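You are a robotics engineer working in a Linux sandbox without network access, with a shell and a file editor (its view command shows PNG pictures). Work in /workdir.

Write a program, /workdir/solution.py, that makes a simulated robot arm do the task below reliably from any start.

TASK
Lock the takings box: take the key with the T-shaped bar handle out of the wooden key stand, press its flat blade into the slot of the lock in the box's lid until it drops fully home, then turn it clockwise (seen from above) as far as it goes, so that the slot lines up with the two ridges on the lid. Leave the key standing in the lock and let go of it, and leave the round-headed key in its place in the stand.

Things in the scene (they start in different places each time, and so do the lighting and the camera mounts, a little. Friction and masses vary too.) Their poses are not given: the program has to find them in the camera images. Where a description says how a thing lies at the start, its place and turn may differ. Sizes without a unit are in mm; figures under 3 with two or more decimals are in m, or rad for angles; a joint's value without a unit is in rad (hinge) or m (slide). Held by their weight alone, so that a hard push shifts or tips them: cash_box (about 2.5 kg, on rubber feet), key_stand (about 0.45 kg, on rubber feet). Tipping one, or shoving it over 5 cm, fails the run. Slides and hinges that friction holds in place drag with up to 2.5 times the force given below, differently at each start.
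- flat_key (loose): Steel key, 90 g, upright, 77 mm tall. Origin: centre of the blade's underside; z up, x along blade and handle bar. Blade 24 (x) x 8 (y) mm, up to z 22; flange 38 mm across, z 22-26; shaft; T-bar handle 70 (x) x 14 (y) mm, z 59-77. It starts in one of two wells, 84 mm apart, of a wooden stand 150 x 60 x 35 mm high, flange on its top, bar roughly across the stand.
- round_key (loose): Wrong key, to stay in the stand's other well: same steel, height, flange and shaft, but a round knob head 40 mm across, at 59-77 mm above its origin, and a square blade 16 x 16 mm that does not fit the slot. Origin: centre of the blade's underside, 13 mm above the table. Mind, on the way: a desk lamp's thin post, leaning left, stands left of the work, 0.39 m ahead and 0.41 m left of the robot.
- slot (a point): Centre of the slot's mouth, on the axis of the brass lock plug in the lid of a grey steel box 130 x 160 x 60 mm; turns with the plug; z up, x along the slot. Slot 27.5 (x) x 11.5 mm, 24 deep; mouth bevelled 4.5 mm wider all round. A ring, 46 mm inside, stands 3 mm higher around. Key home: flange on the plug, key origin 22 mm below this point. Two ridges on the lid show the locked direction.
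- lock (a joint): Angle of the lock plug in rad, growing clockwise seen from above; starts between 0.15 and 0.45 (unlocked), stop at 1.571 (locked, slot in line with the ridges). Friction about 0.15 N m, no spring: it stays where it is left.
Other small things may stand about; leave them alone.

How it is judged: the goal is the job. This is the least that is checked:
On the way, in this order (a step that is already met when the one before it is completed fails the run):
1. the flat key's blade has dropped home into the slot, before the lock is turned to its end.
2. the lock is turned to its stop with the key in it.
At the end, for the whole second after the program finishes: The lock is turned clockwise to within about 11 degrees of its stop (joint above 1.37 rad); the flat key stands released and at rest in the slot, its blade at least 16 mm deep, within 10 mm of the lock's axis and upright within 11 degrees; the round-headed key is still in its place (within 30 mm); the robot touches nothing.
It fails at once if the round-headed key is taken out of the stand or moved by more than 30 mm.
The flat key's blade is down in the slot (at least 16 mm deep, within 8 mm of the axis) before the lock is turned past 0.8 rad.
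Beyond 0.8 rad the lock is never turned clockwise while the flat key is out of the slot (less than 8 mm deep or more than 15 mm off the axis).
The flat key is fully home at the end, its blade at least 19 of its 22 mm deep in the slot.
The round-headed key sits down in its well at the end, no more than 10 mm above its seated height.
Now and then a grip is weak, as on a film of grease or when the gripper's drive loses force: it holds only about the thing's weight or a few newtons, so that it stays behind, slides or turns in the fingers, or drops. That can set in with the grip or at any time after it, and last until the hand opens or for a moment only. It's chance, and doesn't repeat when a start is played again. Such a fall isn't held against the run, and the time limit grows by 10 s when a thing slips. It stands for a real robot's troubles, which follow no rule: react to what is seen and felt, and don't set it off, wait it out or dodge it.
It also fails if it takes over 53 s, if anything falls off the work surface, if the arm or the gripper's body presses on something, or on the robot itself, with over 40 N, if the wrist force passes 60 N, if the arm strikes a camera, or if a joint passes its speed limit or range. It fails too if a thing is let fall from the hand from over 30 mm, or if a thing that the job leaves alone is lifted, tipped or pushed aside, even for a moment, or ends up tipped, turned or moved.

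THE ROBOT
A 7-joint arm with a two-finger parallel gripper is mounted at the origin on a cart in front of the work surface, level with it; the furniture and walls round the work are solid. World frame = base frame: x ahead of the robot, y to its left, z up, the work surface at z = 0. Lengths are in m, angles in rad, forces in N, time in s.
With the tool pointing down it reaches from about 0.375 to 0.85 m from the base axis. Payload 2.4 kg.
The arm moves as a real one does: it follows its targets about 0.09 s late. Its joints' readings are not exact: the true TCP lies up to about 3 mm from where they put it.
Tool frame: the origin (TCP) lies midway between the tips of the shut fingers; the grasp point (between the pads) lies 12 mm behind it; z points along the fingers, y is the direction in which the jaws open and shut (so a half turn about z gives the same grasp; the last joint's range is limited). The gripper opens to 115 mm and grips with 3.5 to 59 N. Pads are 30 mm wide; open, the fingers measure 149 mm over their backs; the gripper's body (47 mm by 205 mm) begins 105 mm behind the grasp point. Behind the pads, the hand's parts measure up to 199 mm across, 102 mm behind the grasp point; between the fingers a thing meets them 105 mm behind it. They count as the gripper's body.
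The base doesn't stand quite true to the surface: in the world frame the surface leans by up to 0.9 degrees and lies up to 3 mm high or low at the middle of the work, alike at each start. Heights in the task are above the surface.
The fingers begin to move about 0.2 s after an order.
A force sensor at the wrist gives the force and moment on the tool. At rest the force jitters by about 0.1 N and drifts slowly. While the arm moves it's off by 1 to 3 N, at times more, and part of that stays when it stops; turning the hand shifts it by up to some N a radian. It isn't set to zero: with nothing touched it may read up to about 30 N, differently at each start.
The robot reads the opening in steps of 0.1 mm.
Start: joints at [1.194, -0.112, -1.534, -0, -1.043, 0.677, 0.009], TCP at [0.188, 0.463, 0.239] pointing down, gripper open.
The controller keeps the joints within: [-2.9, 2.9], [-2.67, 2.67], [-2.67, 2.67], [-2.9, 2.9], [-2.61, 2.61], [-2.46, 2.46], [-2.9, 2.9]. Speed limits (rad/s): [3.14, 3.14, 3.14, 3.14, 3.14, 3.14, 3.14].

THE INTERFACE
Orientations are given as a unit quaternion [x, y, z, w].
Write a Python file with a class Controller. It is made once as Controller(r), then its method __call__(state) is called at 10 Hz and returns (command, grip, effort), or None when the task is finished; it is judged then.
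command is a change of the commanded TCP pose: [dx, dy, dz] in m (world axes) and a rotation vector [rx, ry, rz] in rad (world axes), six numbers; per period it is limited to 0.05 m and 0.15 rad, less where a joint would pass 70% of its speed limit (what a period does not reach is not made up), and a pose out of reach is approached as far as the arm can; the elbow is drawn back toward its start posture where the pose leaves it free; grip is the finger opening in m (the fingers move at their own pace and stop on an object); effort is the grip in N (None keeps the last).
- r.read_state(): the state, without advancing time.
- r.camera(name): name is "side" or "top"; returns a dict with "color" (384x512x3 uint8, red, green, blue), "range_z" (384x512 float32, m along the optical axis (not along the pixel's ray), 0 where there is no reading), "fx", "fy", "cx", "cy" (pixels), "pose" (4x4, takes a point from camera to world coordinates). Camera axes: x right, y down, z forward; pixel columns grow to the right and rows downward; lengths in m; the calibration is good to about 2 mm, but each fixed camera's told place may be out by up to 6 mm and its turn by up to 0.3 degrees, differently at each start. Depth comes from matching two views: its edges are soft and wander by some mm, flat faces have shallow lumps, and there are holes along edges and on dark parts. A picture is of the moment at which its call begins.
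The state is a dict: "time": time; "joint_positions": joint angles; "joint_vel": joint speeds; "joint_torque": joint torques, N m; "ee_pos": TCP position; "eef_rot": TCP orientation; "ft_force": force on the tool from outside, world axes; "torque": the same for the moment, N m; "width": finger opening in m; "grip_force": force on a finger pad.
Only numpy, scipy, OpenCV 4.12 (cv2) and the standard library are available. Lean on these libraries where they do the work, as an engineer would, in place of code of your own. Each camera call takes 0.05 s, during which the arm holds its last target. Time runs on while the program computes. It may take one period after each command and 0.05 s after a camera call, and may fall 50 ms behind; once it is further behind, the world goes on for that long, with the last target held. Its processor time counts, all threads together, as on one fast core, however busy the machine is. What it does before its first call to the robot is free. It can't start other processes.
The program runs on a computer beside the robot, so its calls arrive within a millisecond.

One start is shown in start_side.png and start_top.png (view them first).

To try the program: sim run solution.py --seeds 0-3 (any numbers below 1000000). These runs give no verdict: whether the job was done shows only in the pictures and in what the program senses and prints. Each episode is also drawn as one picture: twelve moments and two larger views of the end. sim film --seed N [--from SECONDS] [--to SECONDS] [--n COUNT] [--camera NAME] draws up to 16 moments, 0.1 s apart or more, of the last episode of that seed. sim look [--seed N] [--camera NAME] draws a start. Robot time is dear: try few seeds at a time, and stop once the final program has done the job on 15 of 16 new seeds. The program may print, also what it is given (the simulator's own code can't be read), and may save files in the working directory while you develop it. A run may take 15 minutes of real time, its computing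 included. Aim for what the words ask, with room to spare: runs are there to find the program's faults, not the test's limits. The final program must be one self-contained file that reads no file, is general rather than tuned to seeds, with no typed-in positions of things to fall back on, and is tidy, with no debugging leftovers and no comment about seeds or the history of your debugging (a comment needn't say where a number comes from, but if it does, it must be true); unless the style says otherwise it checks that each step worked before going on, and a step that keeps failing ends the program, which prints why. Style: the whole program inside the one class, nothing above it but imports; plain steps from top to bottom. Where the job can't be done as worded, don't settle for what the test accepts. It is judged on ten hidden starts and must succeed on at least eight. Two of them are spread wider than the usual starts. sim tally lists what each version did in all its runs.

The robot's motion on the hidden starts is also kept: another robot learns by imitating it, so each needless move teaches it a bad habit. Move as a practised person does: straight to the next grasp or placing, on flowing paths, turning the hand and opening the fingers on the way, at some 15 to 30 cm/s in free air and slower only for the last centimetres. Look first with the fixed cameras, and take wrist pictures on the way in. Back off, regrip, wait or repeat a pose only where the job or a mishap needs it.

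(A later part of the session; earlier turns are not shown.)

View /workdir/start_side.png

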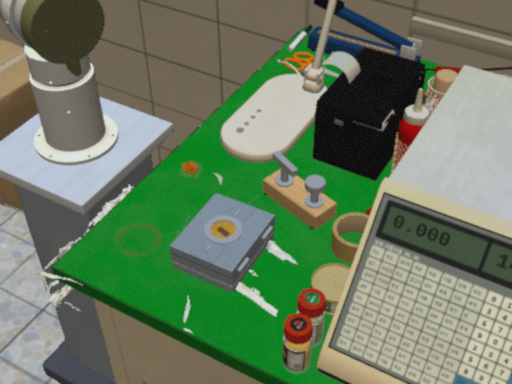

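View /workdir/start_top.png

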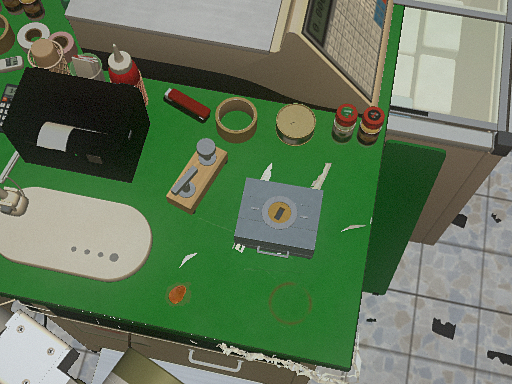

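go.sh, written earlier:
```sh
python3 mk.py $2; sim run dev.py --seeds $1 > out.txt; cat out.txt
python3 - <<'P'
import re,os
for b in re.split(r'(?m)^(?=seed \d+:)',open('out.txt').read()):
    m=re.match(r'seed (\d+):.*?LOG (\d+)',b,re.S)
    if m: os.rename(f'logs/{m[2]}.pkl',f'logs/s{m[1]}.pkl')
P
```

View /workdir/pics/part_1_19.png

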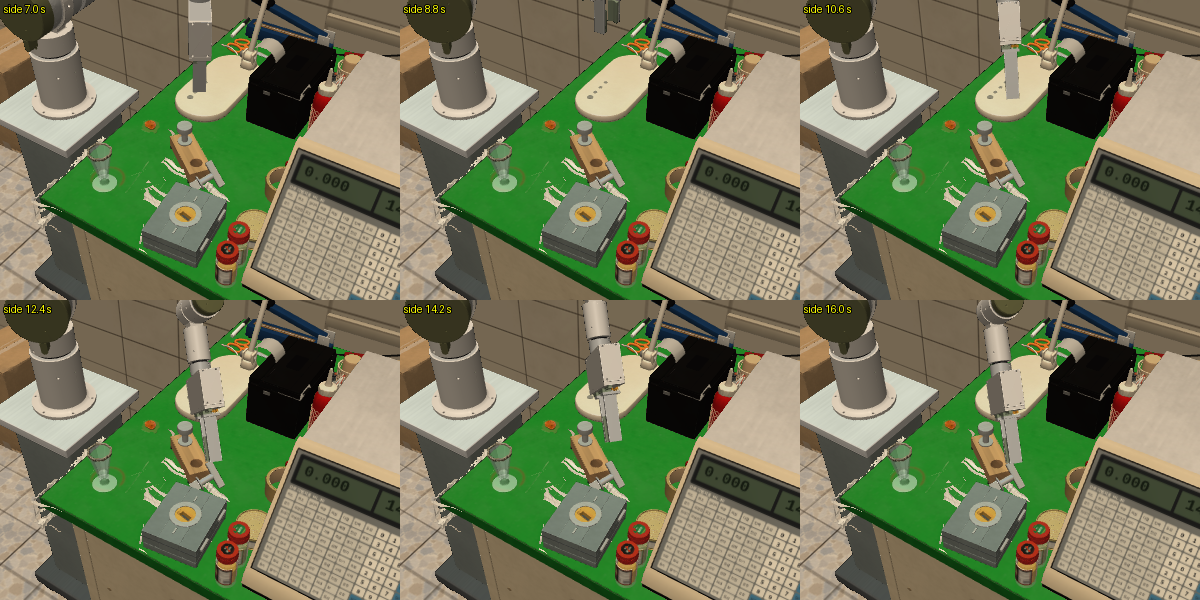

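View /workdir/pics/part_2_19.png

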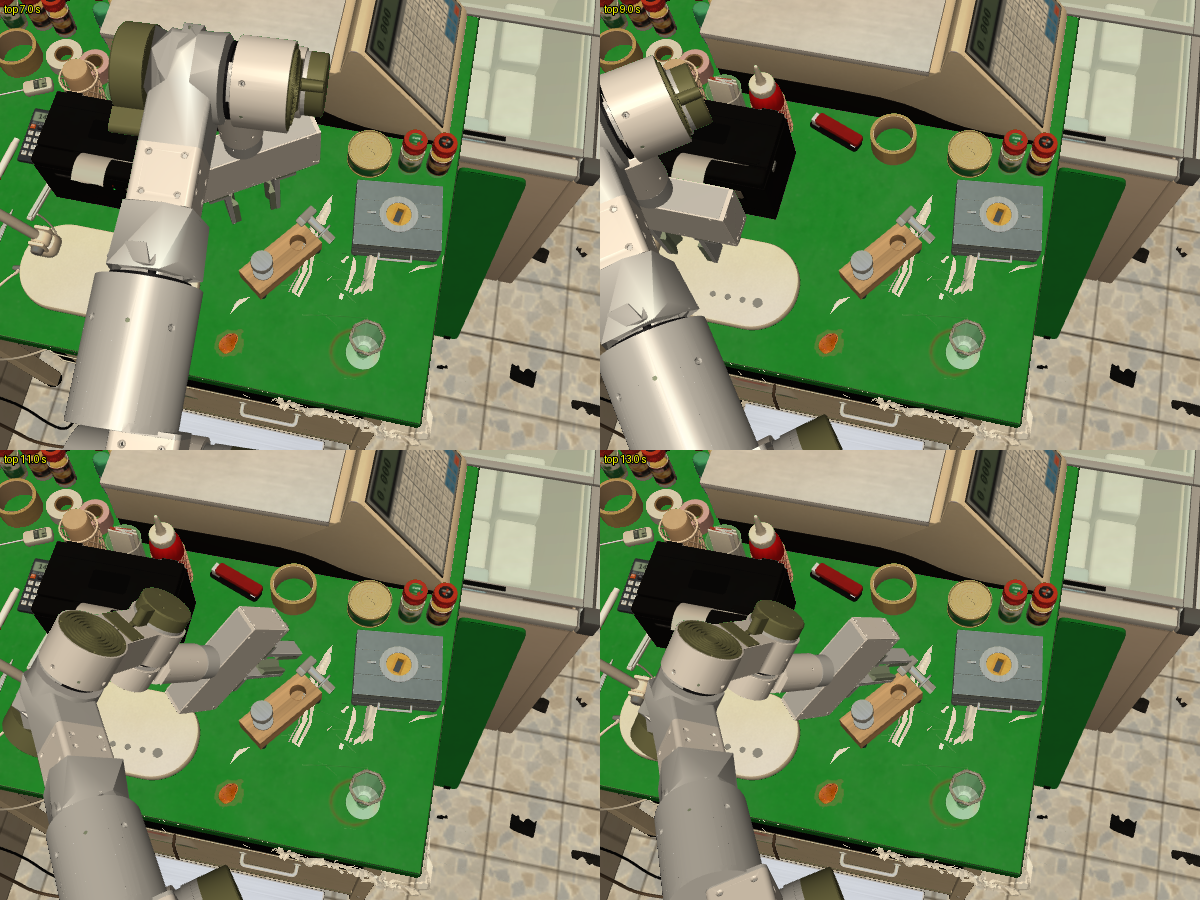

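```bash
cd /workdir && cp logs/s19.pkl keep/c19.pkl && cat t4.py | head -30; cat > t12.py <<'P'
from t4 import *
import itertools,pickle
log,pics,fits=pickle.load(open('keep/c19.pkl','rb'))
print([round(p[0],1) for p in pics])
class F(Fake):
    i=0
    def camera(s,n): return {k:(v.astype('float32') if k=='range_z' else v) for k,v in pics[s.i][1][n=='side'].items() if k not in('name','hand','width')}
f=F();s=C(f);s.survey();f.i=3
vs=s.look();s.follow_box(vs);s.key=s.find_fallen_key(vs)
rot,pos=s.key
np.set_printoptions(precision=2,suppress=True)
print(rot,pos*1e3)
from scipy.spatial.transform import Rotation
level = np.cross(s.UP, rot[:, 2]) / np.linalg.norm(rot[:2, 2])
holds = {0.024: (0.001, rot[:, 0], 0.008), .07: (.068, rot[:, 0], 0.003), .038: (0.024, level, 0.007), .014: (.068, rot[:, 1], 0.006)}
sc=s.scenery()
for width,lean,aside in itertools.product(holds,(0,.4,-.4),(0,.009,-.009)):
    height,closing,depth=holds[width]
    pointing = Rotation.from_rotvec(lean * closing).apply(closing[2] * closing - s.UP)
    hr=s.hand_rot(closing,pointing);g=pos+height*rot[:,2]+hr@(aside,0,depth)
    x,y,z=((sc-g)@hr).T
    fi=np.max([abs(x) - 0.016, abs(abs(y) - width / 2 - 0.012) - 0.014, z], axis=0)
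    bo=np.max([abs(x) - 0.024, abs(y) - 0.103, z + 0.114], axis=0)
    wr=np.sqrt(x**2+y**2+(z+.38)**2)-.145
    print(width,lean,aside,np.array([np.partition(a,3)[3] for a in(fi,bo,wr)])*1e3,(fi<-.002).sum(),'tilt %.0f'%np.degrees(np.arccos(-hr[2,2])))
P
python3 t12.py; python3 pics.py 19:3:3 2>&1 | tail -2
```

```text
import sys,pickle,numpy as np,cv2
from solution import Controller as C
np.set_printoptions(precision=1,suppress=True)
class Fake:
    def read_state(s): return dict(eef_rot=[1,0,0,0],ee_pos=[0,0,0],width=.1)
def prep(v):
    image = cv2.GaussianBlur(np.sqrt(v["color"].astype(np.float32)), (0, 0), 0.7)
    dx, dy = cv2.Sobel(image, -1, 1, 0, scale=1 / 8), cv2.Sobel(image, -1, 0, 1, scale=1 / 8)
    v["edges"] = cv2.merge([cv2.transform(p, np.ones((1, 3))) for p in (dx * dx, dx * dy, dy * dy)]);return v
if __name__=='__main__':
  for seed in sys.argv[1:]:
    s=C(Fake());log,pics,fits=pickle.load(open(f'logs/s{seed}.pkl','rb'))
    held=[l[5] for l in log if l[5] is not None][0]
    for i in (1,2,3):
        t,vs,sh=pics[i];vs=[prep(v) for v in vs];s.shift=pics[2][2]
        print(seed,i,'moved',(vs[1]['hand'][1]-vs[0]['hand'][1])*1e3,vs[0]['hand'][1]*1e3)
        for w in ([vs[0]],[vs[1]],vs):
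            rot,pos=w[0]['hand'];half=w[0]['width']/2
            tips = [np.vstack([s.block((-0.0145, 0.0145), (side * half,), (0, -0.06)),s.block((-0.013, 0.013), (side * (half + 0.015),), (0,)),s.block((-0.0135, 0.0135), (side * (half + 0.0175),), (-0.06,))]) for side in (1, -1)]
            z=.002*(len(w)>1)
            a,sc=s.fit(w,tips,(rot,pos),s.freedom(.002,.002,z),hand_from=.058);print('   fingers',(a[1]-pos)*1e3,'%.2f'%sc,end='')
            if i>1:
                e=(rot@held[0],pos+rot@held[1])
                a,sc=s.fit(w,s.whole_key if i==2 else s.key_above_blade,e,s.freedom(.002,.002,z),hand_from=0);print('   key',(a[1]-e[1])*1e3,a[1]*1e3,'%.2f'%sc,end='')
            print()
[0.0, 2.6, 6.0, 8.2, 11.1, 13.9, 14.5, 17.4, 17.9, 20.8, 21.6, 22.0, 22.5]
[[-0.69  0.53  0.49]
 [ 0.18 -0.53  0.83]
 [ 0.7   0.67  0.27]] [509.67 -99.55  12.89]
0.024 0 0 [-11.04 -23.87 -87.74] 175 tilt 44
0.024 0 0.009 [-11.08 -23.81 -81.46] 217 tilt 44
0.024 0 -0.009 [-11.32 -23.86 -93.95] 200 tilt 44
0.024 0.4 0 [ -12.87  -23.94 -111.5 ] 479 tilt 49
0.024 0.4 0.009 [ -13.36  -23.97 -108.23] 424 tilt 49
0.024 0.4 -0.009 [ -13.02  -23.91 -114.14] 480 tilt 49
0.024 -0.4 0 [-12.67 -23.22   8.45] 388 tilt 49
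0.024 -0.4 0.009 [-13.52 -23.71   7.83] 423 tilt 49
0.024 -0.4 -0.009 [-12.81 -21.12   5.38] 339 tilt 49
0.07 0 0 [ -13.3   -23.95 -111.08] 386 tilt 44
0.07 0 0.009 [ -12.91  -23.95 -105.6 ] 389 tilt 44
0.07 0 -0.009 [ -13.44  -23.94 -116.09] 368 tilt 44
0.07 0.4 0 [-13.4  -23.95 -90.42] 327 tilt 49
0.07 0.4 0.009 [-13.38 -23.97 -88.28] 321 tilt 49
0.07 0.4 -0.009 [-12.93 -23.94 -92.32] 343 tilt 49
0.07 -0.4 0 [ -9.25 -13.42 -24.86] 115 tilt 49
0.07 -0.4 0.009 [-11.17  -8.04 -20.56] 147 tilt 49
0.07 -0.4 -0.009 [ -5.88 -16.7  -29.27] 66 tilt 49
0.038 0 0 [-12.85  36.93 112.65] 100 tilt 0
0.038 0 0.009 [-12.94  36.93 116.8 ] 84 tilt 0
0.038 0 -0.009 [-11.91  36.93 108.85] 60 tilt 0
0.038 0.4 0 [-12.86  29.27  54.55] 100 tilt 23
0.038 0.4 0.009 [-13.11  29.27  60.14] 100 tilt 23
0.038 0.4 -0.009 [-7.48 29.27 49.18] 32 tilt 23
0.038 -0.4 0 [-13.09  34.52 134.71] 93 tilt 23
0.038 -0.4 0.009 [-11.84  32.52 130.17] 56 tilt 23
0.038 -0.4 -0.009 [-12.84  38.66 139.46] 83 tilt 23
0.014 0 0 [ 7.05  7.57 72.48] 0 tilt 42
0.014 0 0.009 [ 2.74 14.12 66.4 ] 0 tilt 42
0.014 0 -0.009 [12.67 -1.43 78.61] 0 tilt 42
0.014 0.4 0 [  7.87 -23.7   95.91] 0 tilt 47
0.014 0.4 0.009 [  8.25 -23.8   96.12] 0 tilt 47
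0.014 0.4 -0.009 [  1.96 -23.53  96.05] 0 tilt 47
0.014 -0.4 0 [  7.03  18.75 -20.63] 0 tilt 47
0.014 -0.4 0.009 [  0.95  12.   -24.44] 0 tilt 47
0.014 -0.4 -0.009 [ 13.7   19.15 -15.88] 0 tilt 47
```

```bash
cd /workdir && cat > t13.py <<'P'
exec(open('t12.py').read().split('np.set_printoptions')[0])
out=[]
for v in vs:
    c=s.project(v,pos+.04*rot[:,2]).astype(int);H=40;Z=7
    im=cv2.resize(v['color'][c[1]-H:c[1]+H,c[0]-H:c[0]+H],None,fx=Z,fy=Z,interpolation=cv2.INTER_CUBIC);b=im.copy()
    p,_=s.outline(v,s.whole_key,s.key,[])
    for q in s.project(v,p): cv2.circle(b,tuple(((q-c+H+.5)*Z).astype(int)),2,(255,0,0),-1)
    out.append(np.hstack([im,b]))
cv2.imwrite('z.png',np.vstack(out)[...,::-1])
P
python3 t13.py
```

View /workdir/z.png

```text
[0.0, 2.6, 6.0, 8.2, 11.1, 13.9, 14.5, 17.4, 17.9, 20.8, 21.6, 22.0, 22.5]
```

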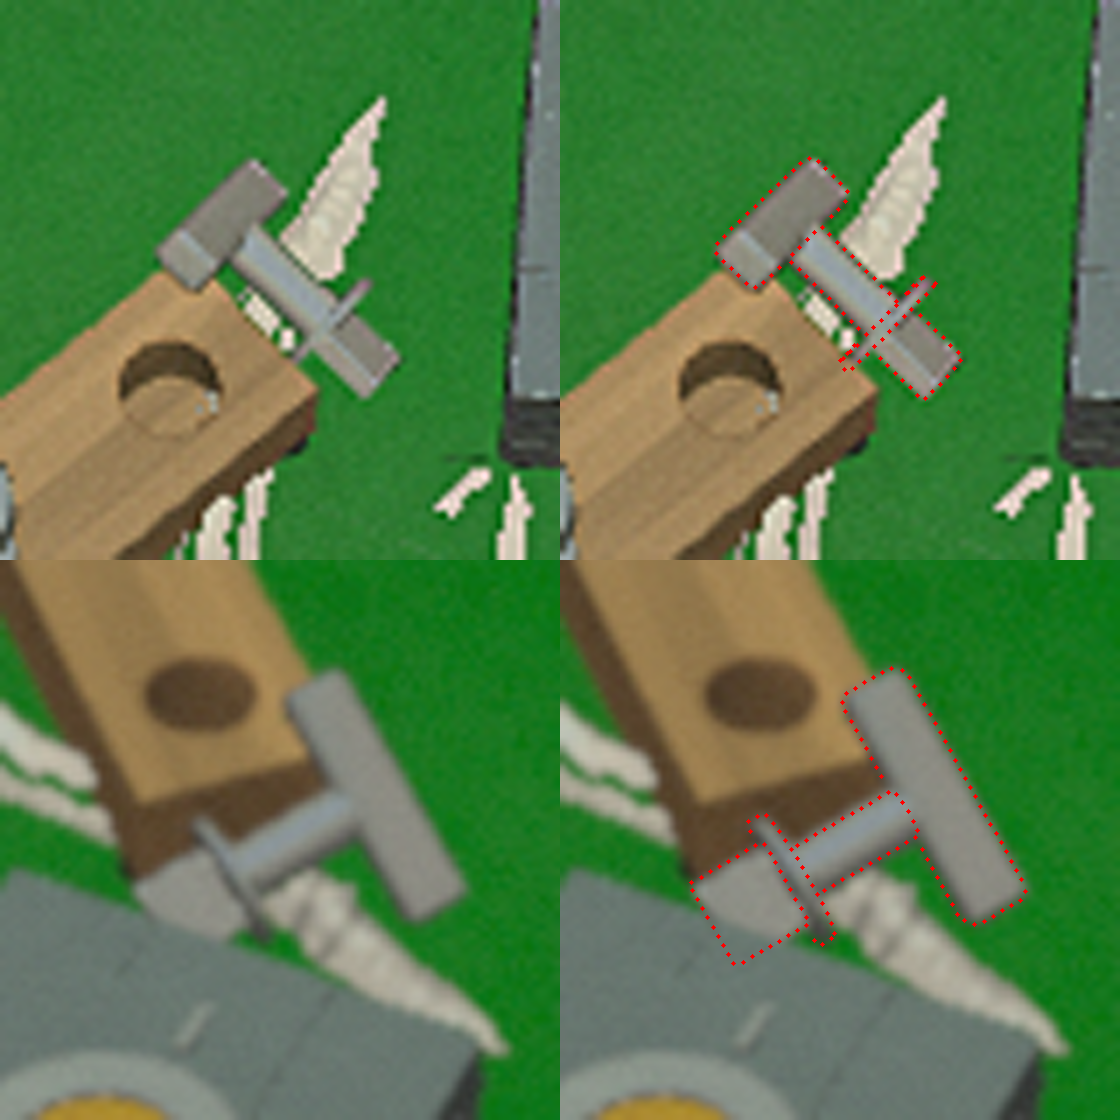

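```bash
cd /workdir && python3 - <<'P'
s=open('solution.py').read()
s=s.replace('''        return cloud[~was_key & (cloud[:, 0] > 0.25)]
''','''        grid = np.linspace(-0.03, 0.03, 16)  # the part of the stand's top that the key hid
        hidden = self.block(grid, grid, (self.BLADE,)) @ self.first_key[0].T + self.first_key[1]
        return np.vstack([cloud[~was_key & (cloud[:, 0] > 0.25)], hidden])
''')
s=s.replace('''        options = [(-1.0,)]
''','''        options = []
''')
s=s.replace('''            merit = min(room, 0.005) - 0.0005 * rank - 0.005 * np.arccos(-hand_rot[2, 2] * 0.999) - 0.2 * abs(aside)
''','''            merit = min(room, 0.005) - 0.0005 * rank - 0.005 * np.linalg.norm(hand_rot[:2, 2]) - 0.2 * abs(aside)
''')
s=s.replace('''        merit, *grasp = max(options, key=lambda option: option[0])
''','''        merit, *grasp = max(options, key=lambda option: option[0], default=(-np.inf,))
''')
s=s.replace('''        rots = [Rotation.from_euler("yxz", (tip, roll, heading)).as_matrix() @ down for roll in np.linspace(-0.5, 0.5, 11)]
''','''        rolls = np.linspace(-0.5, 0.5, 11)
        rots = [Rotation.from_euler("yxz", (tip, roll, heading)).as_matrix() @ down for roll in rolls]
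''')
s=s.replace('''        self.brightness = {}
''','''        self.brightness = {}
        self.first_views = self.first_key = None
        self.lock = self.slot_heading = self.ridge_heading = None
''')
open('solution.py','w').write(s)
P
awk 'length>120{print FILENAME":"FNR": "length}' solution.py; python3 t12.py | tail -19; python3 t11.py | grep tilt
for a in $(grep -oE "self\.[A-Za-z_]+" solution.py | sort -u | cut -c6-); do n=$(grep -cE "\b$a\b" solution.py); [ $n -lt 2 ] && echo "once: $a"; done
for a in $(grep -oE "def [a-z_]+|\b[A-Z_]{3,}\b" solution.py | sed 's/def //' | sort -u); do grep -qE "self\.$a\b" solution.py || echo "unused? $a"; done
```

```text
0.07 -0.4 -0.009 [ -5.88 -16.7  -29.27] 66 tilt 49
0.038 0 0 [-13.11  36.93 112.65] 134 tilt 0
0.038 0 0.009 [-12.94  36.93 116.8 ] 112 tilt 0
0.038 0 -0.009 [-12.86  36.93 108.85] 98 tilt 0
0.038 0.4 0 [-12.87  29.27  54.55] 140 tilt 23
0.038 0.4 0.009 [-13.2   29.27  60.14] 135 tilt 23
0.038 0.4 -0.009 [-11.58  29.27  49.18] 76 tilt 23
0.038 -0.4 0 [-13.1   34.52 134.71] 126 tilt 23
0.038 -0.4 0.009 [-12.46  32.52 130.17] 76 tilt 23
0.038 -0.4 -0.009 [-12.85  38.66 139.46] 121 tilt 23
0.014 0 0 [-7.49  7.57 72.48] 17 tilt 42
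0.014 0 0.009 [ 1.01 14.12 66.4 ] 0 tilt 42
0.014 0 -0.009 [-11.02  -1.43  78.61] 33 tilt 42
0.014 0.4 0 [-11.02 -23.7   95.91] 37 tilt 47
0.014 0.4 0.009 [ -6.73 -23.8   96.12] 16 tilt 47
0.014 0.4 -0.009 [-11.37 -23.53  96.05] 55 tilt 47
0.014 -0.4 0 [ -0.59  18.75 -20.63] 2 tilt 47
0.014 -0.4 0.009 [  0.95  12.   -24.44] 0 tilt 47
0.014 -0.4 -0.009 [ -7.82  19.15 -15.88] 21 tilt 47
keep/a18.pkl tilt 145 w 0.038 lean 23 [-0.1 -1.1 35.3] 4.70 0.16 lay -2.0
keep/a19.pkl tilt 74 w 0.014 lean 42 [-8.8 -0.  74.2] 4.58 0.16 lay -2.0
keep/a22.pkl tilt 104 w 0.024 lean 5 [-0.  -7.8  3. ] 4.54 0.10 lay -1.9
logs_probe/s2.pkl tilt 117 w 0.024 lean 1 [-0.  -7.1  4.6] 4.52 0.14 lay -1.9
logs_probe/s3.pkl tilt 102 w 0.07 lean 1 [-0.  -2.9 68.6] 4.25 0.12 lay -1.9
logs_probe/s4.pkl tilt 103 w 0.024 lean 1 [-0.  -7.8  2.8] 4.42 0.16 lay -1.8
logs_probe/s5.pkl tilt 101 w 0.07 lean 2 [-0.  -2.9 68.6] 4.67 0.12 lay -1.9
logs_probe/s6.pkl tilt 102 w 0.07 lean 23 [-0.  -1.2 58.6] 4.70 0.12 lay -1.9
logs_probe/s7.pkl tilt 142 w 0.038 lean 0 [-0.1  2.9 35. ] 5.46 0.20 lay -2.0
unused? CC_STAT_AREA
unused? INTER_LINEAR
unused? INTER_NEAREST
unused? SPEED
unused? TCP
unused? __call__
unused? __init__
```

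```bash
cd /workdir && sh go.sh 19 x_drop.py
```

```text
seed 19: ran (12.07 s, 1.07 s of it while the program computed)
  peaks (forces smoothed over 0.04 s; joint_speed as a share of its limit): {'wrist_N': 3.09, 'joint_speed': 0.45}
  printed:
      0.1 grasp [485.  -38.8  69. ] 0.014 tilt 0
      2.7 register_to_fingers [1.  1.5 0.9] [0. 0. 0.] 0.53
      INJECT 12
    At 5.5 s: the key has slipped from the fingers.
      6.1 find_key_again [-1.3  0.5  0. ] [ 0.   0.  13.9] 0.31
    At 8.2 s: there is no room for the fingers round the fallen key.
      9.6 find_key_again [-0.1  0.3 -0.5] [ 0.2 -0.9 -0.5] 0.57
          misfit 0.00
    At 9.6 s: there is no room for the fingers round the fallen key.
      10.0 find_key_again [-0.1  0.   0.2] [-0.6  0.2 -0.1] 0.57
          misfit 0.00
    At 10.0 s: there is no room for the fingers round the fallen key.
      10.4 find_key_again [0. 0. 0.] [0. 0. 0.] 0.57
          misfit 0.00
    At 10.4 s: there is no room for the fingers round the fallen key.
    Giving up: there is no room for the fingers round the fallen key, time after time.
    LOG 20834133 t=10.8
1 run
```

```bash
cd /workdir && cp logs/s19.pkl keep/c19.pkl && python3 t12.py && python3 t13.py
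```

View /workdir/z.png

```text
[0.0, 2.6, 6.1, 8.2, 9.5, 9.9, 10.3]
[[-0.73  0.48  0.48]
 [ 0.24 -0.48  0.84]
 [ 0.64  0.73  0.23]] [ 519.51 -102.76   13.3 ]
0.024 0 0 [-10.22 -19.9  -64.6 ] 171 tilt 40
0.024 0 0.009 [-12.21 -14.55 -57.89] 198 tilt 40
0.024 0 -0.009 [-11.1  -23.47 -70.93] 146 tilt 40
0.024 0.4 0 [ -10.37  -23.84 -105.79] 286 tilt 45
0.024 0.4 0.009 [ -10.89  -23.93 -113.92] 189 tilt 45
0.024 0.4 -0.009 [-12.71 -23.93 -97.49] 389 tilt 45
0.024 -0.4 0 [-12.58 -18.04  29.33] 342 tilt 45
0.024 -0.4 0.009 [-12.96 -21.67  28.8 ] 374 tilt 45
0.024 -0.4 -0.009 [-12.85 -14.5   29.83] 310 tilt 45
0.07 0 0 [-13.3  -23.95 -89.37] 396 tilt 40
0.07 0 0.009 [-13.5  -23.95 -84.45] 442 tilt 40
0.07 0 -0.009 [-13.42 -23.95 -94.46] 361 tilt 40
0.07 0.4 0 [-13.15 -23.99 -75.8 ] 309 tilt 45
0.07 0.4 0.009 [-12.91 -23.97 -73.91] 273 tilt 45
0.07 0.4 -0.009 [-12.43 -23.94 -77.83] 327 tilt 45
0.07 -0.4 0 [-9.43 -1.3  -4.52] 93 tilt 45
0.07 -0.4 0.009 [-11.59  -4.84  -0.16] 135 tilt 45
0.07 -0.4 -0.009 [-6.2  -4.53 -9.08] 49 tilt 45
0.038 0 0 [-11.47  36.44 103.84] 62 tilt 0
0.038 0 0.009 [-10.51  36.44 107.98] 55 tilt 0
0.038 0 -0.009 [-11.    36.44 100.08] 47 tilt 0
0.038 0.4 0 [-11.44  29.71  48.41] 62 tilt 23
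0.038 0.4 0.009 [-10.47  29.71  53.82] 62 tilt 23
0.038 0.4 -0.009 [-11.56  29.71  42.97] 41 tilt 23
0.038 -0.4 0 [-10.47  35.11 138.61] 59 tilt 23
0.038 -0.4 0.009 [-10.47  31.86 134.1 ] 39 tilt 23
0.038 -0.4 -0.009 [-11.18  37.58 143.33] 57 tilt 23
0.014 0 0 [-2.67  8.67 55.37] 7 tilt 47
0.014 0 0.009 [-0.23 12.89 48.99] 0 tilt 47
0.014 0 -0.009 [-9.28  3.2  61.92] 24 tilt 47
0.014 0.4 0 [-11.03 -23.88  80.18] 33 tilt 51
0.014 0.4 0.009 [ -5.96 -23.81  80.41] 14 tilt 51
0.014 0.4 -0.009 [-11.75 -23.71  80.38] 53 tilt 51
0.014 -0.4 0 [  0.16   9.57 -48.5 ] 0 tilt 51
0.014 -0.4 0.009 [ -3.89   2.93 -53.09] 14 tilt 51
0.014 -0.4 -0.009 [ -1.45  10.16 -43.23] 3 tilt 51
[0.0, 2.6, 6.1, 8.2, 9.5, 9.9, 10.3]
```

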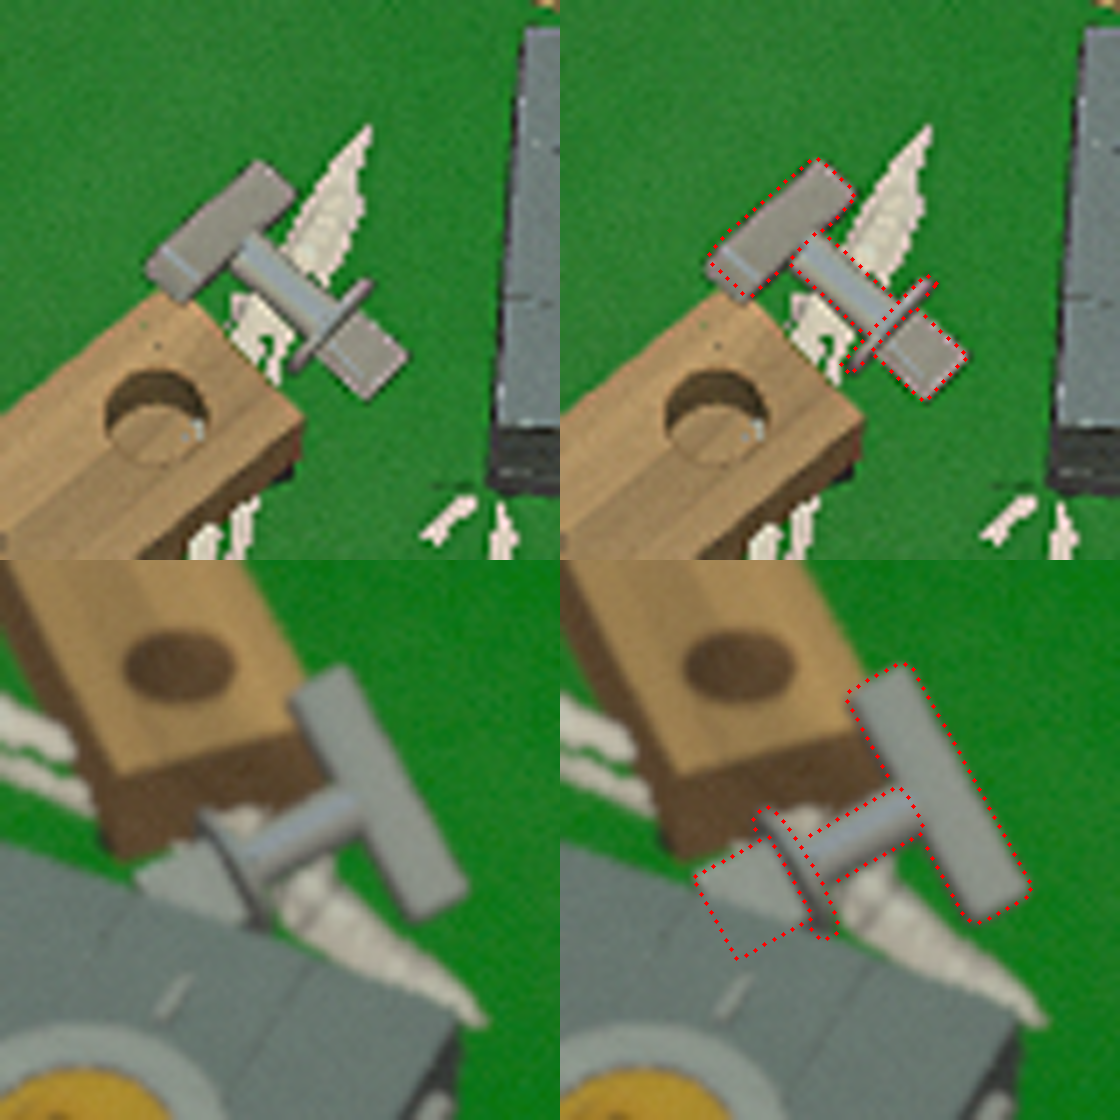

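```bash
cd /workdir && sed -i 's/abs(rot\[2, 1\]) < 0.72/abs(rot[2, 1]) < 0.8/' solution.py && sh go.sh 19 x_drop.py
```

```text
seed 19: ran (32.1 s, 1.1 s of it while the program computed)
  peaks (forces smoothed over 0.04 s; joint_speed as a share of its limit): {'wrist_N': 15.3, 'joint_speed': 0.47}
  printed:
      0.1 grasp [485.  -38.8  69. ] 0.014 tilt 0
      2.7 register_to_fingers [1.1 1.6 0.9] [0. 0. 0.] 0.53
      INJECT 9
    At 5.2 s: the key has slipped from the fingers.
      5.8 find_key_again [1.1 3.  0. ] [0.  0.  1.5] 0.28
      8.1 grasp [486.6 122.8  16.5] 0.024 tilt 105
      10.6 register_to_fingers [ 2.2 -0.4 -0. ] [0. 0. 0.] 0.59
      15.9 find_key_again [ 1.3  1.6 -1. ] [-1.5  1.1 -0.9] 0.44
          misfit 0.00
      15.9 grasp [ 560.2 -218.9   76.6] 0.07 tilt 101
      17.1 register_to_fingers [-1.5  1.2  0.1] [0. 0. 0.] 0.53
      22.4 measure_held_key [ 0.7 -0.2  1.9] [0. 0. 0.] 0.49
      23.8 pressed True [0.4 0.2 1.8]
      24.8 find_key_again [0.7 0.2 0.1] [0.  0.  0.9] 0.54
          misfit 0.00
      24.8 grasp [ 565.9 -212.7   93.1] 0.014 tilt 0
      26.9 register_to_fingers [-0.5 -0.8 -0. ] [0. 0. 0.] 0.59
      28.0 pressed True [ 0.8 -0.  -0.4]
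      30.8 find_key_again [-0.2 -0.8 -0.3] [ 0.  -0.   4.3] 0.55
          misfit 0.00
      final [ -0.2  -0.8 -22.3] left -0.13
    Locked.
    LOG 20834133 t=30.7
1 run
```

```bash
cd /workdir && cp solution.py keep/final1.py && sim run solution.py --seeds 100-103
```

```text
seed 100: ran (10.69 s, 0.09 s of it while the program computed)
  peaks (forces smoothed over 0.04 s; joint_speed as a share of its limit): {'wrist_N': 7.7, 'joint_speed': 0.38}
  printed:
    Locked.
seed 101: ran (11.26 s, 0.06 s of it while the program computed)
  peaks (forces smoothed over 0.04 s; joint_speed as a share of its limit): {'wrist_N': 14.14, 'joint_speed': 0.38}
  printed:
    Locked.
seed 102: ran (10.37 s, 0.07 s of it while the program computed)
  peaks (forces smoothed over 0.04 s; joint_speed as a share of its limit): {'wrist_N': 7.04, 'joint_speed': 0.38}
  printed:
    Locked.
seed 103: ran (10.6 s, 0.1 s of it while the program computed)
  peaks (forces smoothed over 0.04 s; joint_speed as a share of its limit): {'wrist_N': 8.84, 'joint_speed': 0.38}
  printed:
    Locked.
seed 100 drawn, picture: /workdir/pics/film_56_100.png
seed 101 drawn, picture: /workdir/pics/film_56_101.png
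seed 102 drawn, picture: /workdir/pics/film_56_102.png
seed 103 drawn, picture: /workdir/pics/film_56_103.png
4 run
```

View /workdir/pics/film_56_101.png

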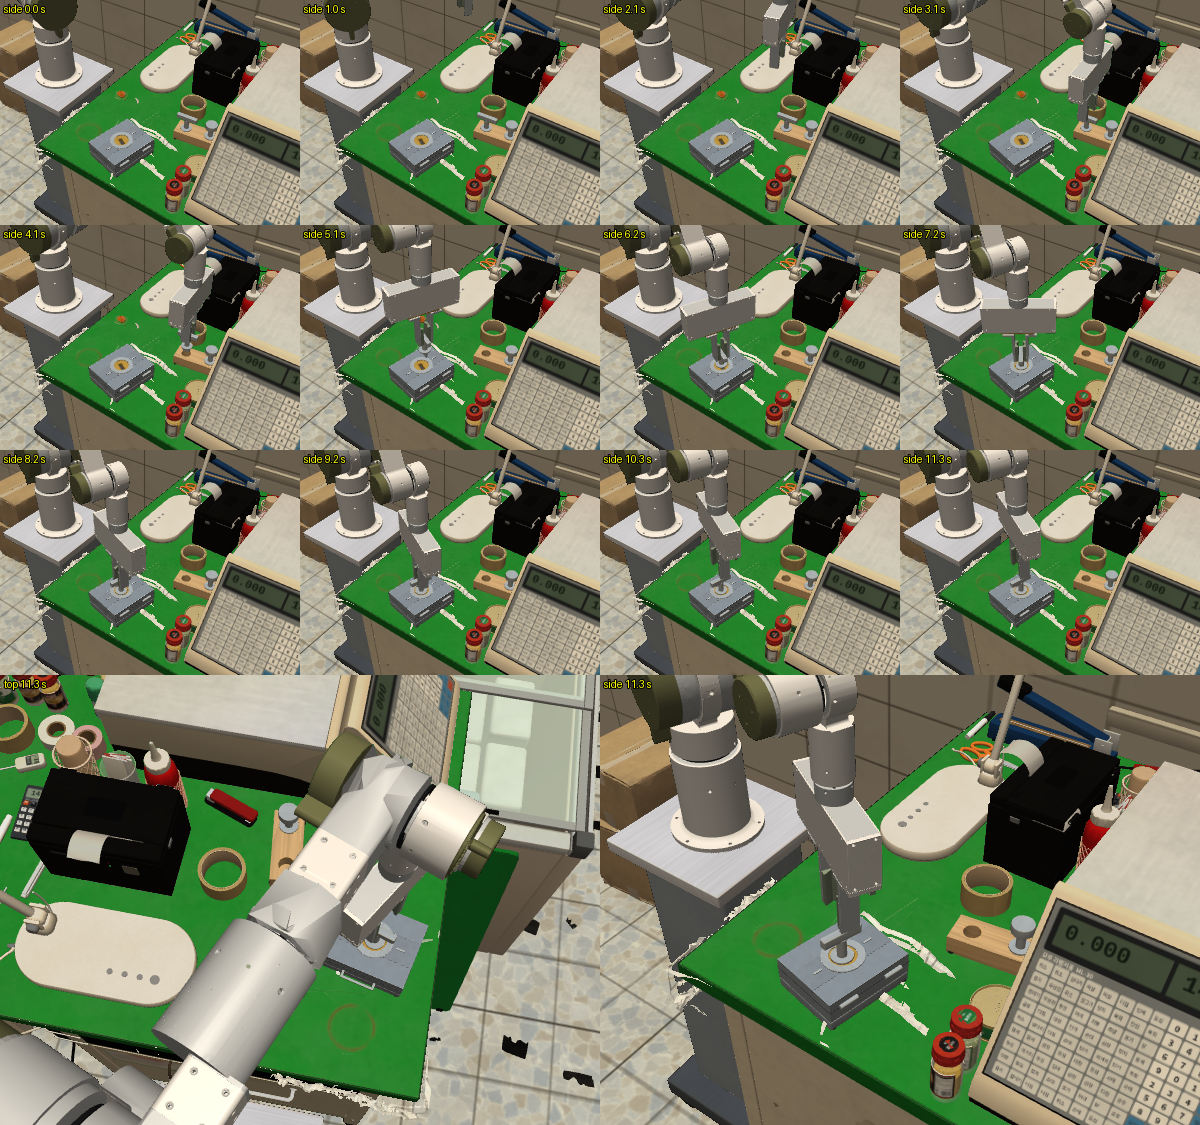

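```bash
cd /workdir && sim run solution.py --seeds 104-109 | grep -v drawn
```

```text
seed 104: ran (10.68 s, 0.08 s of it while the program computed)
  peaks (forces smoothed over 0.04 s; joint_speed as a share of its limit): {'wrist_N': 8.1, 'joint_speed': 0.38}
  printed:
    Locked.
seed 105: ran (10.3 s, 0.1 s of it while the program computed)
  peaks (forces smoothed over 0.04 s; joint_speed as a share of its limit): {'wrist_N': 9.86, 'joint_speed': 0.38}
  printed:
    Locked.
seed 106: ran (11.23 s, 0.13 s of it while the program computed)
  peaks (forces smoothed over 0.04 s; joint_speed as a share of its limit): {'wrist_N': 13.25, 'joint_speed': 0.38}
  printed:
    Locked.
seed 107: ran (10.46 s, 0.06 s of it while the program computed)
  peaks (forces smoothed over 0.04 s; joint_speed as a share of its limit): {'wrist_N': 9.72, 'joint_speed': 0.38}
  printed:
    Locked.
seed 108: ran (10.16 s, 0.06 s of it while the program computed)
  peaks (forces smoothed over 0.04 s; joint_speed as a share of its limit): {'wrist_N': 8.35, 'joint_speed': 0.38}
  printed:
    Locked.
seed 109: ran (10.07 s, 0.07 s of it while the program computed)
  peaks (forces smoothed over 0.04 s; joint_speed as a share of its limit): {'wrist_N': 9.9, 'joint_speed': 0.38}
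  printed:
    Locked.
6 run
```

```bash
cd /workdir && sim run solution.py --seeds 110-115 | grep -v drawn; python3 - <<'P'
import cv2,glob,numpy as np
t=[]
for s in range(100,116):
    f=sorted(glob.glob(f'pics/film_*_{s}.png'))[-1];im=cv2.imread(f)
    c=im[675+130:675+430,600+100:600+520].copy();cv2.putText(c,str(s),(5,25),0,.8,(0,255,255),2);t.append(c)
cv2.imwrite('z.png',np.vstack([np.hstack(t[i:i+4]) for i in range(0,16,4)]))
P
```

View /workdir/z.png

```text
seed 110: ran (10.47 s, 0.07 s of it while the program computed)
  peaks (forces smoothed over 0.04 s; joint_speed as a share of its limit): {'wrist_N': 16.21, 'joint_speed': 0.38}
  printed:
    Locked.
seed 111: ran (10.32 s, 0.12 s of it while the program computed)
  peaks (forces smoothed over 0.04 s; joint_speed as a share of its limit): {'wrist_N': 9.13, 'joint_speed': 0.38}
  printed:
    Locked.
seed 112: ran (13.08 s, 0.08 s of it while the program computed)
  peaks (forces smoothed over 0.04 s; joint_speed as a share of its limit): {'wrist_N': 13.74, 'joint_speed': 0.47}
  printed:
    Locked.
seed 113: ran (13.4 s, 0.1 s of it while the program computed)
  peaks (forces smoothed over 0.04 s; joint_speed as a share of its limit): {'wrist_N': 13.49, 'joint_speed': 0.38}
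  printed:
    At 4.0 s: the grip is weak.
    Locked.
seed 114: ran (10.37 s, 0.07 s of it while the program computed)
  peaks (forces smoothed over 0.04 s; joint_speed as a share of its limit): {'wrist_N': 5.55, 'joint_speed': 0.38}
  printed:
    Locked.
seed 115: ran (10.55 s, 0.05 s of it while the program computed)
  peaks (forces smoothed over 0.04 s; joint_speed as a share of its limit): {'wrist_N': 8.05, 'joint_speed': 0.38}
  printed:
    Locked.
6 run
```

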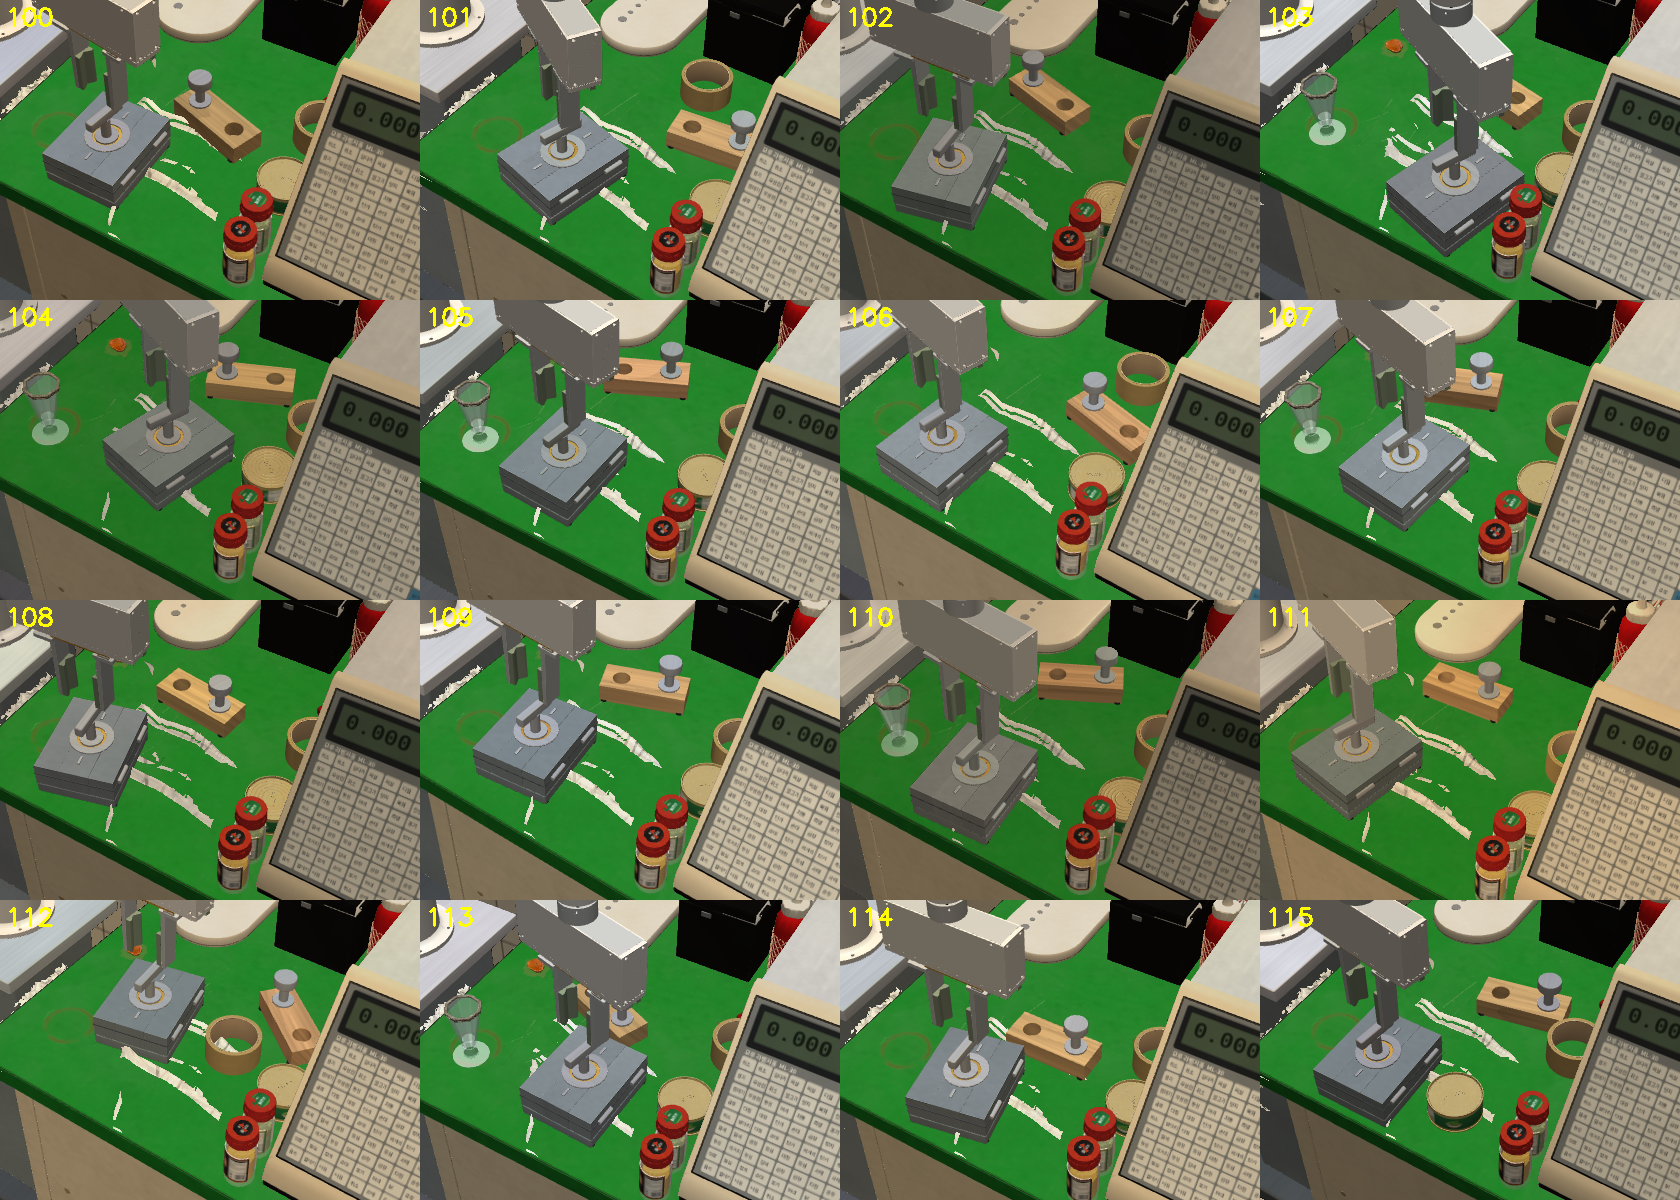

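```bash
cd /workdir && ls pics/film_*_11[02].png pics/film_*_103.png; cp pics/film_*_112.png y.png; python3 - <<'P'
import cv2,glob,numpy as np
rows=[]
for s in (103,110,101,106):
    im=cv2.imread(sorted(glob.glob(f'pics/film_*_{s}.png'))[-1])
    a=cv2.resize(im[0:225,0:300],(600,450),interpolation=cv2.INTER_CUBIC);b=im[675:,600:]
    d=cv2.absdiff(a,cv2.resize(im[450:675,900:1200],(600,450),interpolation=cv2.INTER_CUBIC))*3
    rows.append(np.hstack([a[100:],im[675+100:,:600],d[100:]]))
cv2.imwrite('z.png',np.vstack(rows))
P
sim tally | tail -25; cmp solution.py keep/final1.py
```

View /workdir/y.png

View /workdir/z.png

```text
pics/film_56_103.png
pics/film_68_110.png
pics/film_68_112.png
versions 1-9: 29 runs
version 10, dev.py: 4 runs, on seeds 14-17; peak wrist force 21 N, highest fall 80 mm, largest shift of a thing to be left alone 0 mm
version 11, dev.py: 2 runs, on seeds 0-1; peak wrist force 24 N, highest fall 0 mm, largest shift of a thing to be left alone 0 mm
version 12, dev.py: 1 runs, on seeds 1; peak wrist force 19 N, highest fall 0 mm, largest shift of a thing to be left alone 0 mm
version 13, dev.py: 1 runs, on seeds 1; peak wrist force 18 N, highest fall 0 mm, largest shift of a thing to be left alone 2 mm
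version 14, dev.py: 1 runs, on seeds 18; peak wrist force 18 N, highest fall 8 mm, largest shift of a thing to be left alone 0 mm
version 15, dev.py: 4 runs, on seeds 19-22; peak wrist force 34 N, highest fall 1119 mm, largest shift of a thing to be left alone 21 mm
version 16, dev.py: 4 runs, on seeds 19,22-24; peak wrist force 60 N, highest fall 92 mm, largest shift of a thing to be left alone 28 mm
version 17, dev.py: 3 runs, on seeds 19,22,24; peak wrist force 34 N, highest fall 58 mm, largest shift of a thing to be left alone 0 mm
version 18, dev.py: 1 runs, on seeds 19; peak wrist force 14 N, highest fall 40 mm, largest shift of a thing to be left alone 7 mm
version 19, dev.py: 1 runs, on seeds 19; peak wrist force 3 N, highest fall 58 mm, largest shift of a thing to be left alone 0 mm
version 20, dev.py: 1 runs, on seeds 19; peak wrist force 15 N, highest fall 42 mm, largest shift of a thing to be left alone 0 mm
version 21, solution.py as it stands: 16 runs, on seeds 100-115; peak wrist force 16 N, highest fall 0 mm, largest shift of a thing to be left alone 0 mm
```

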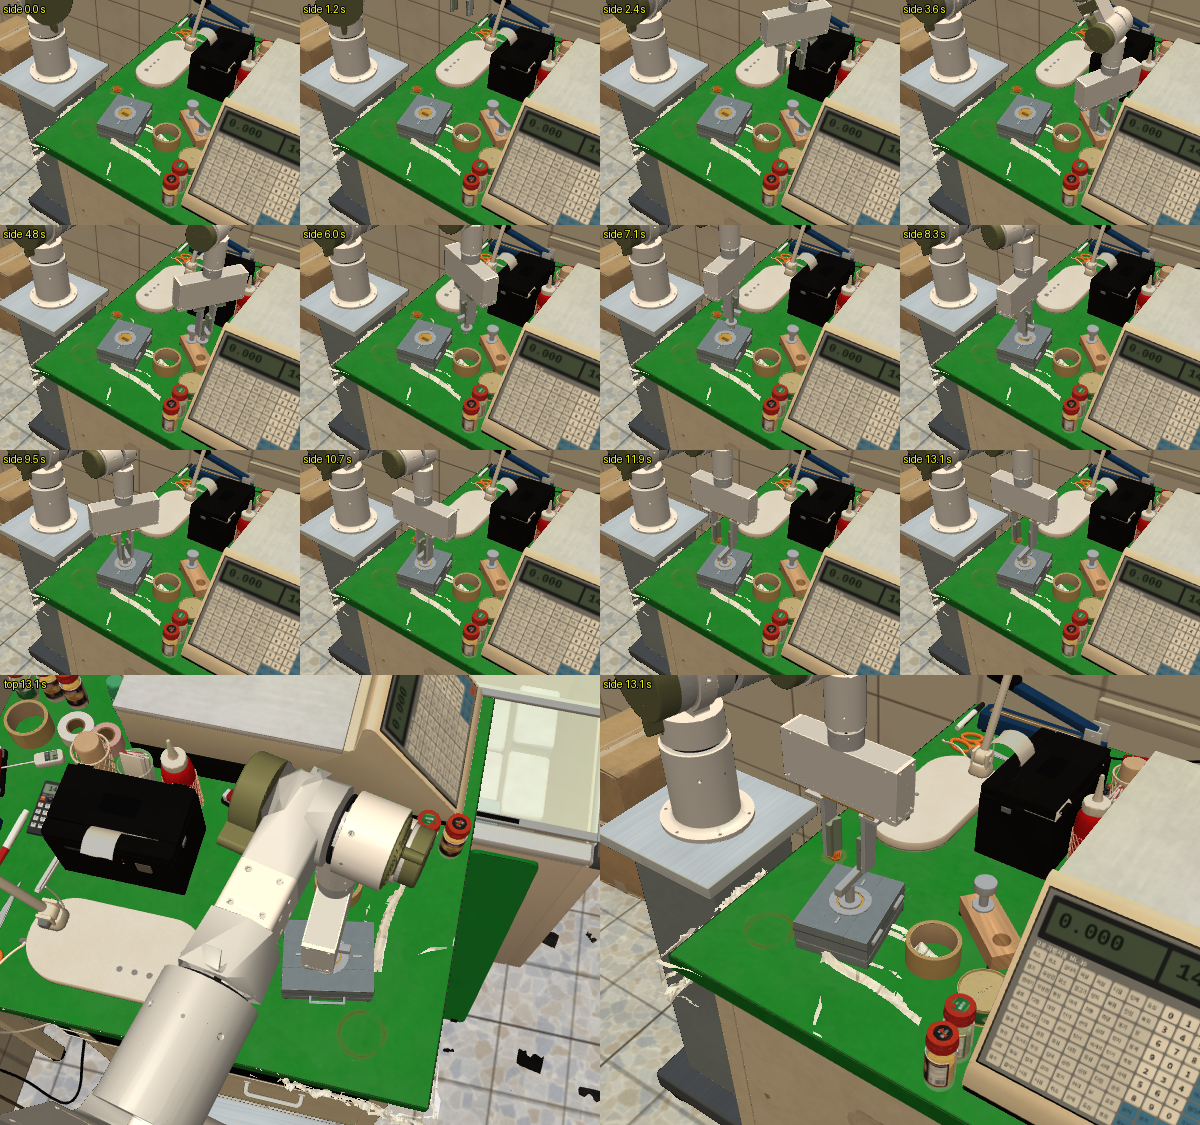

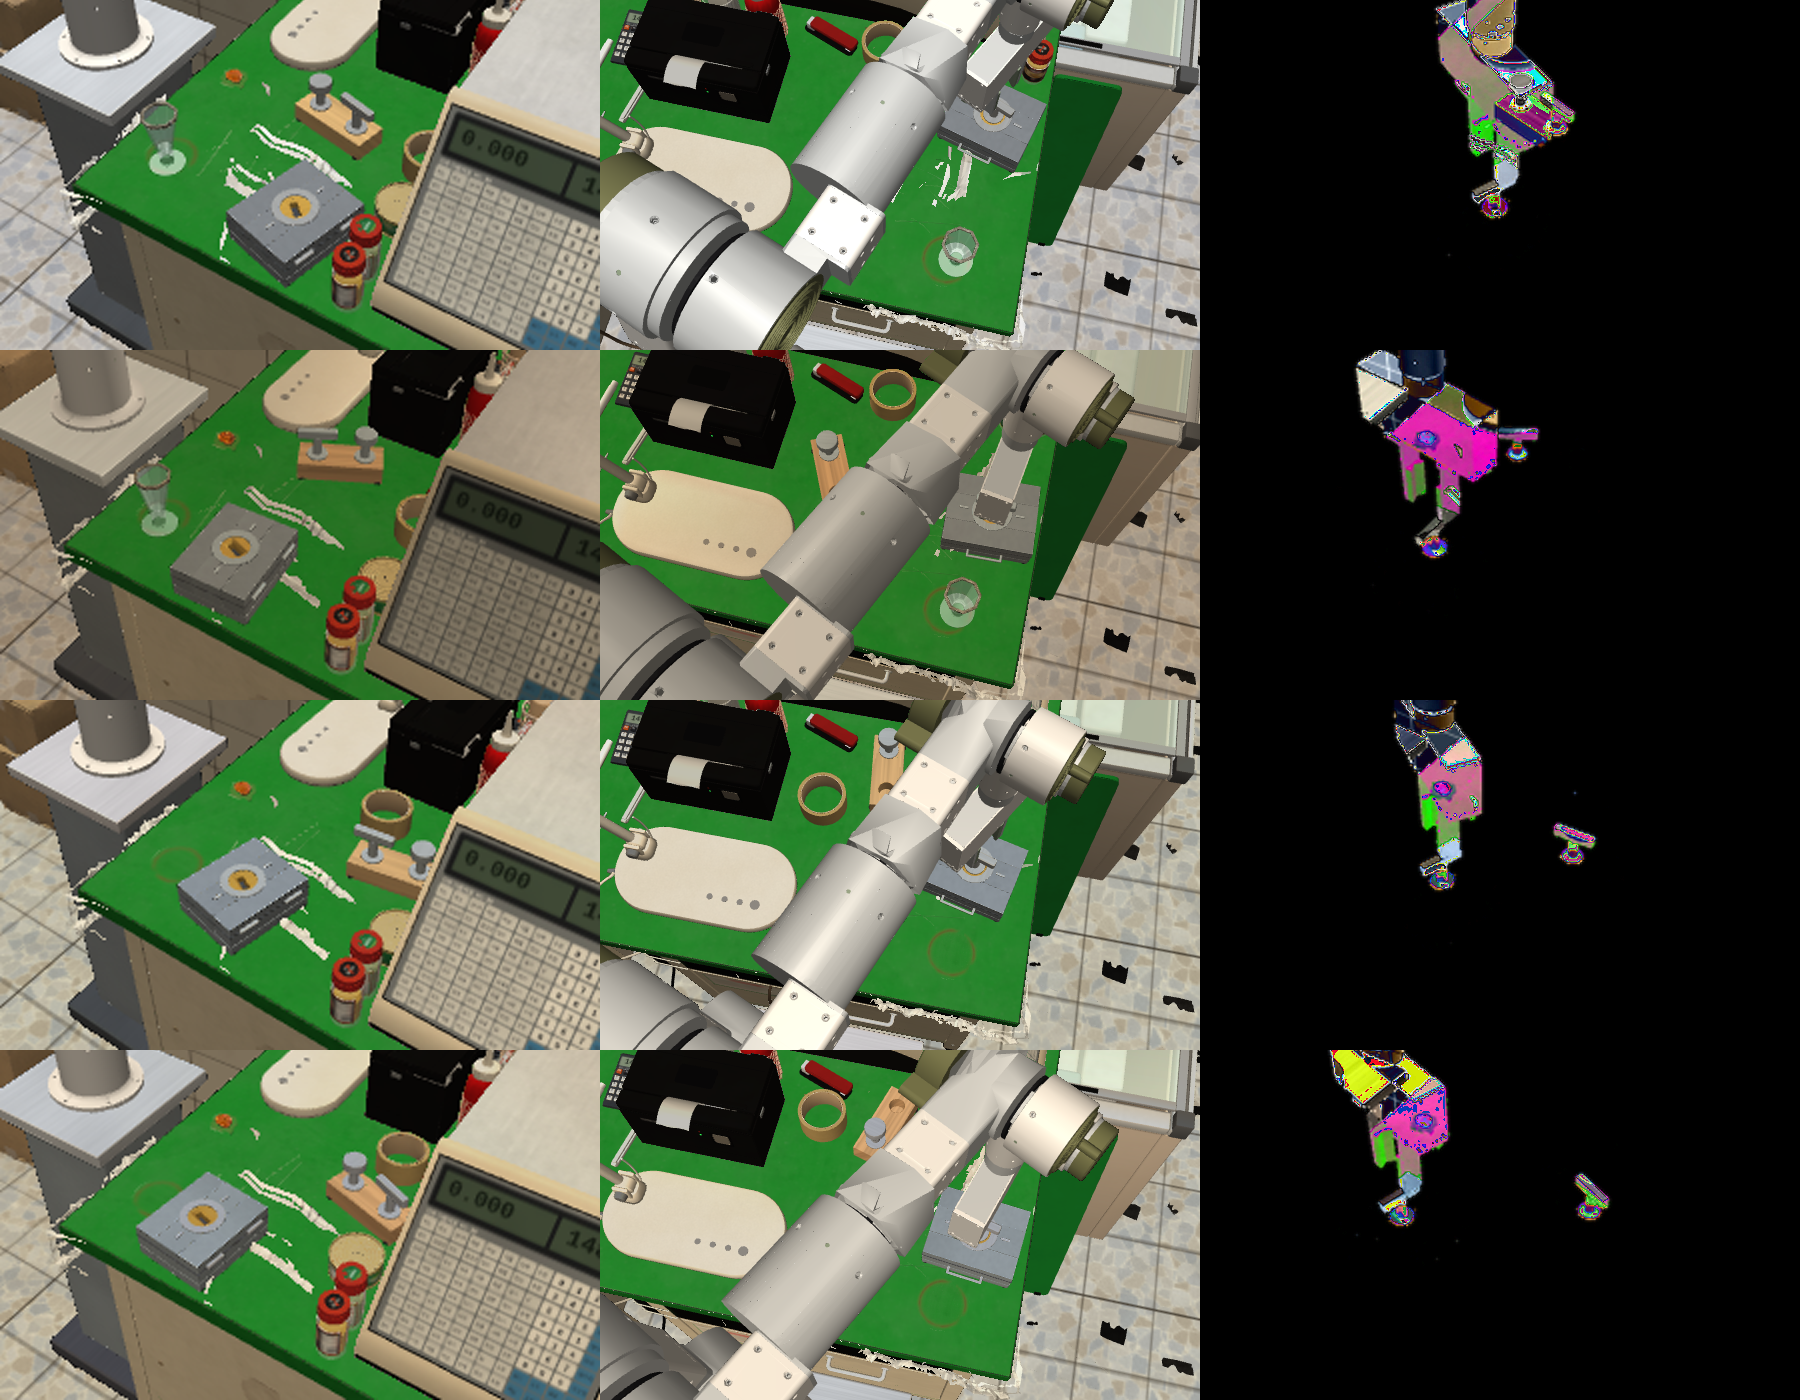

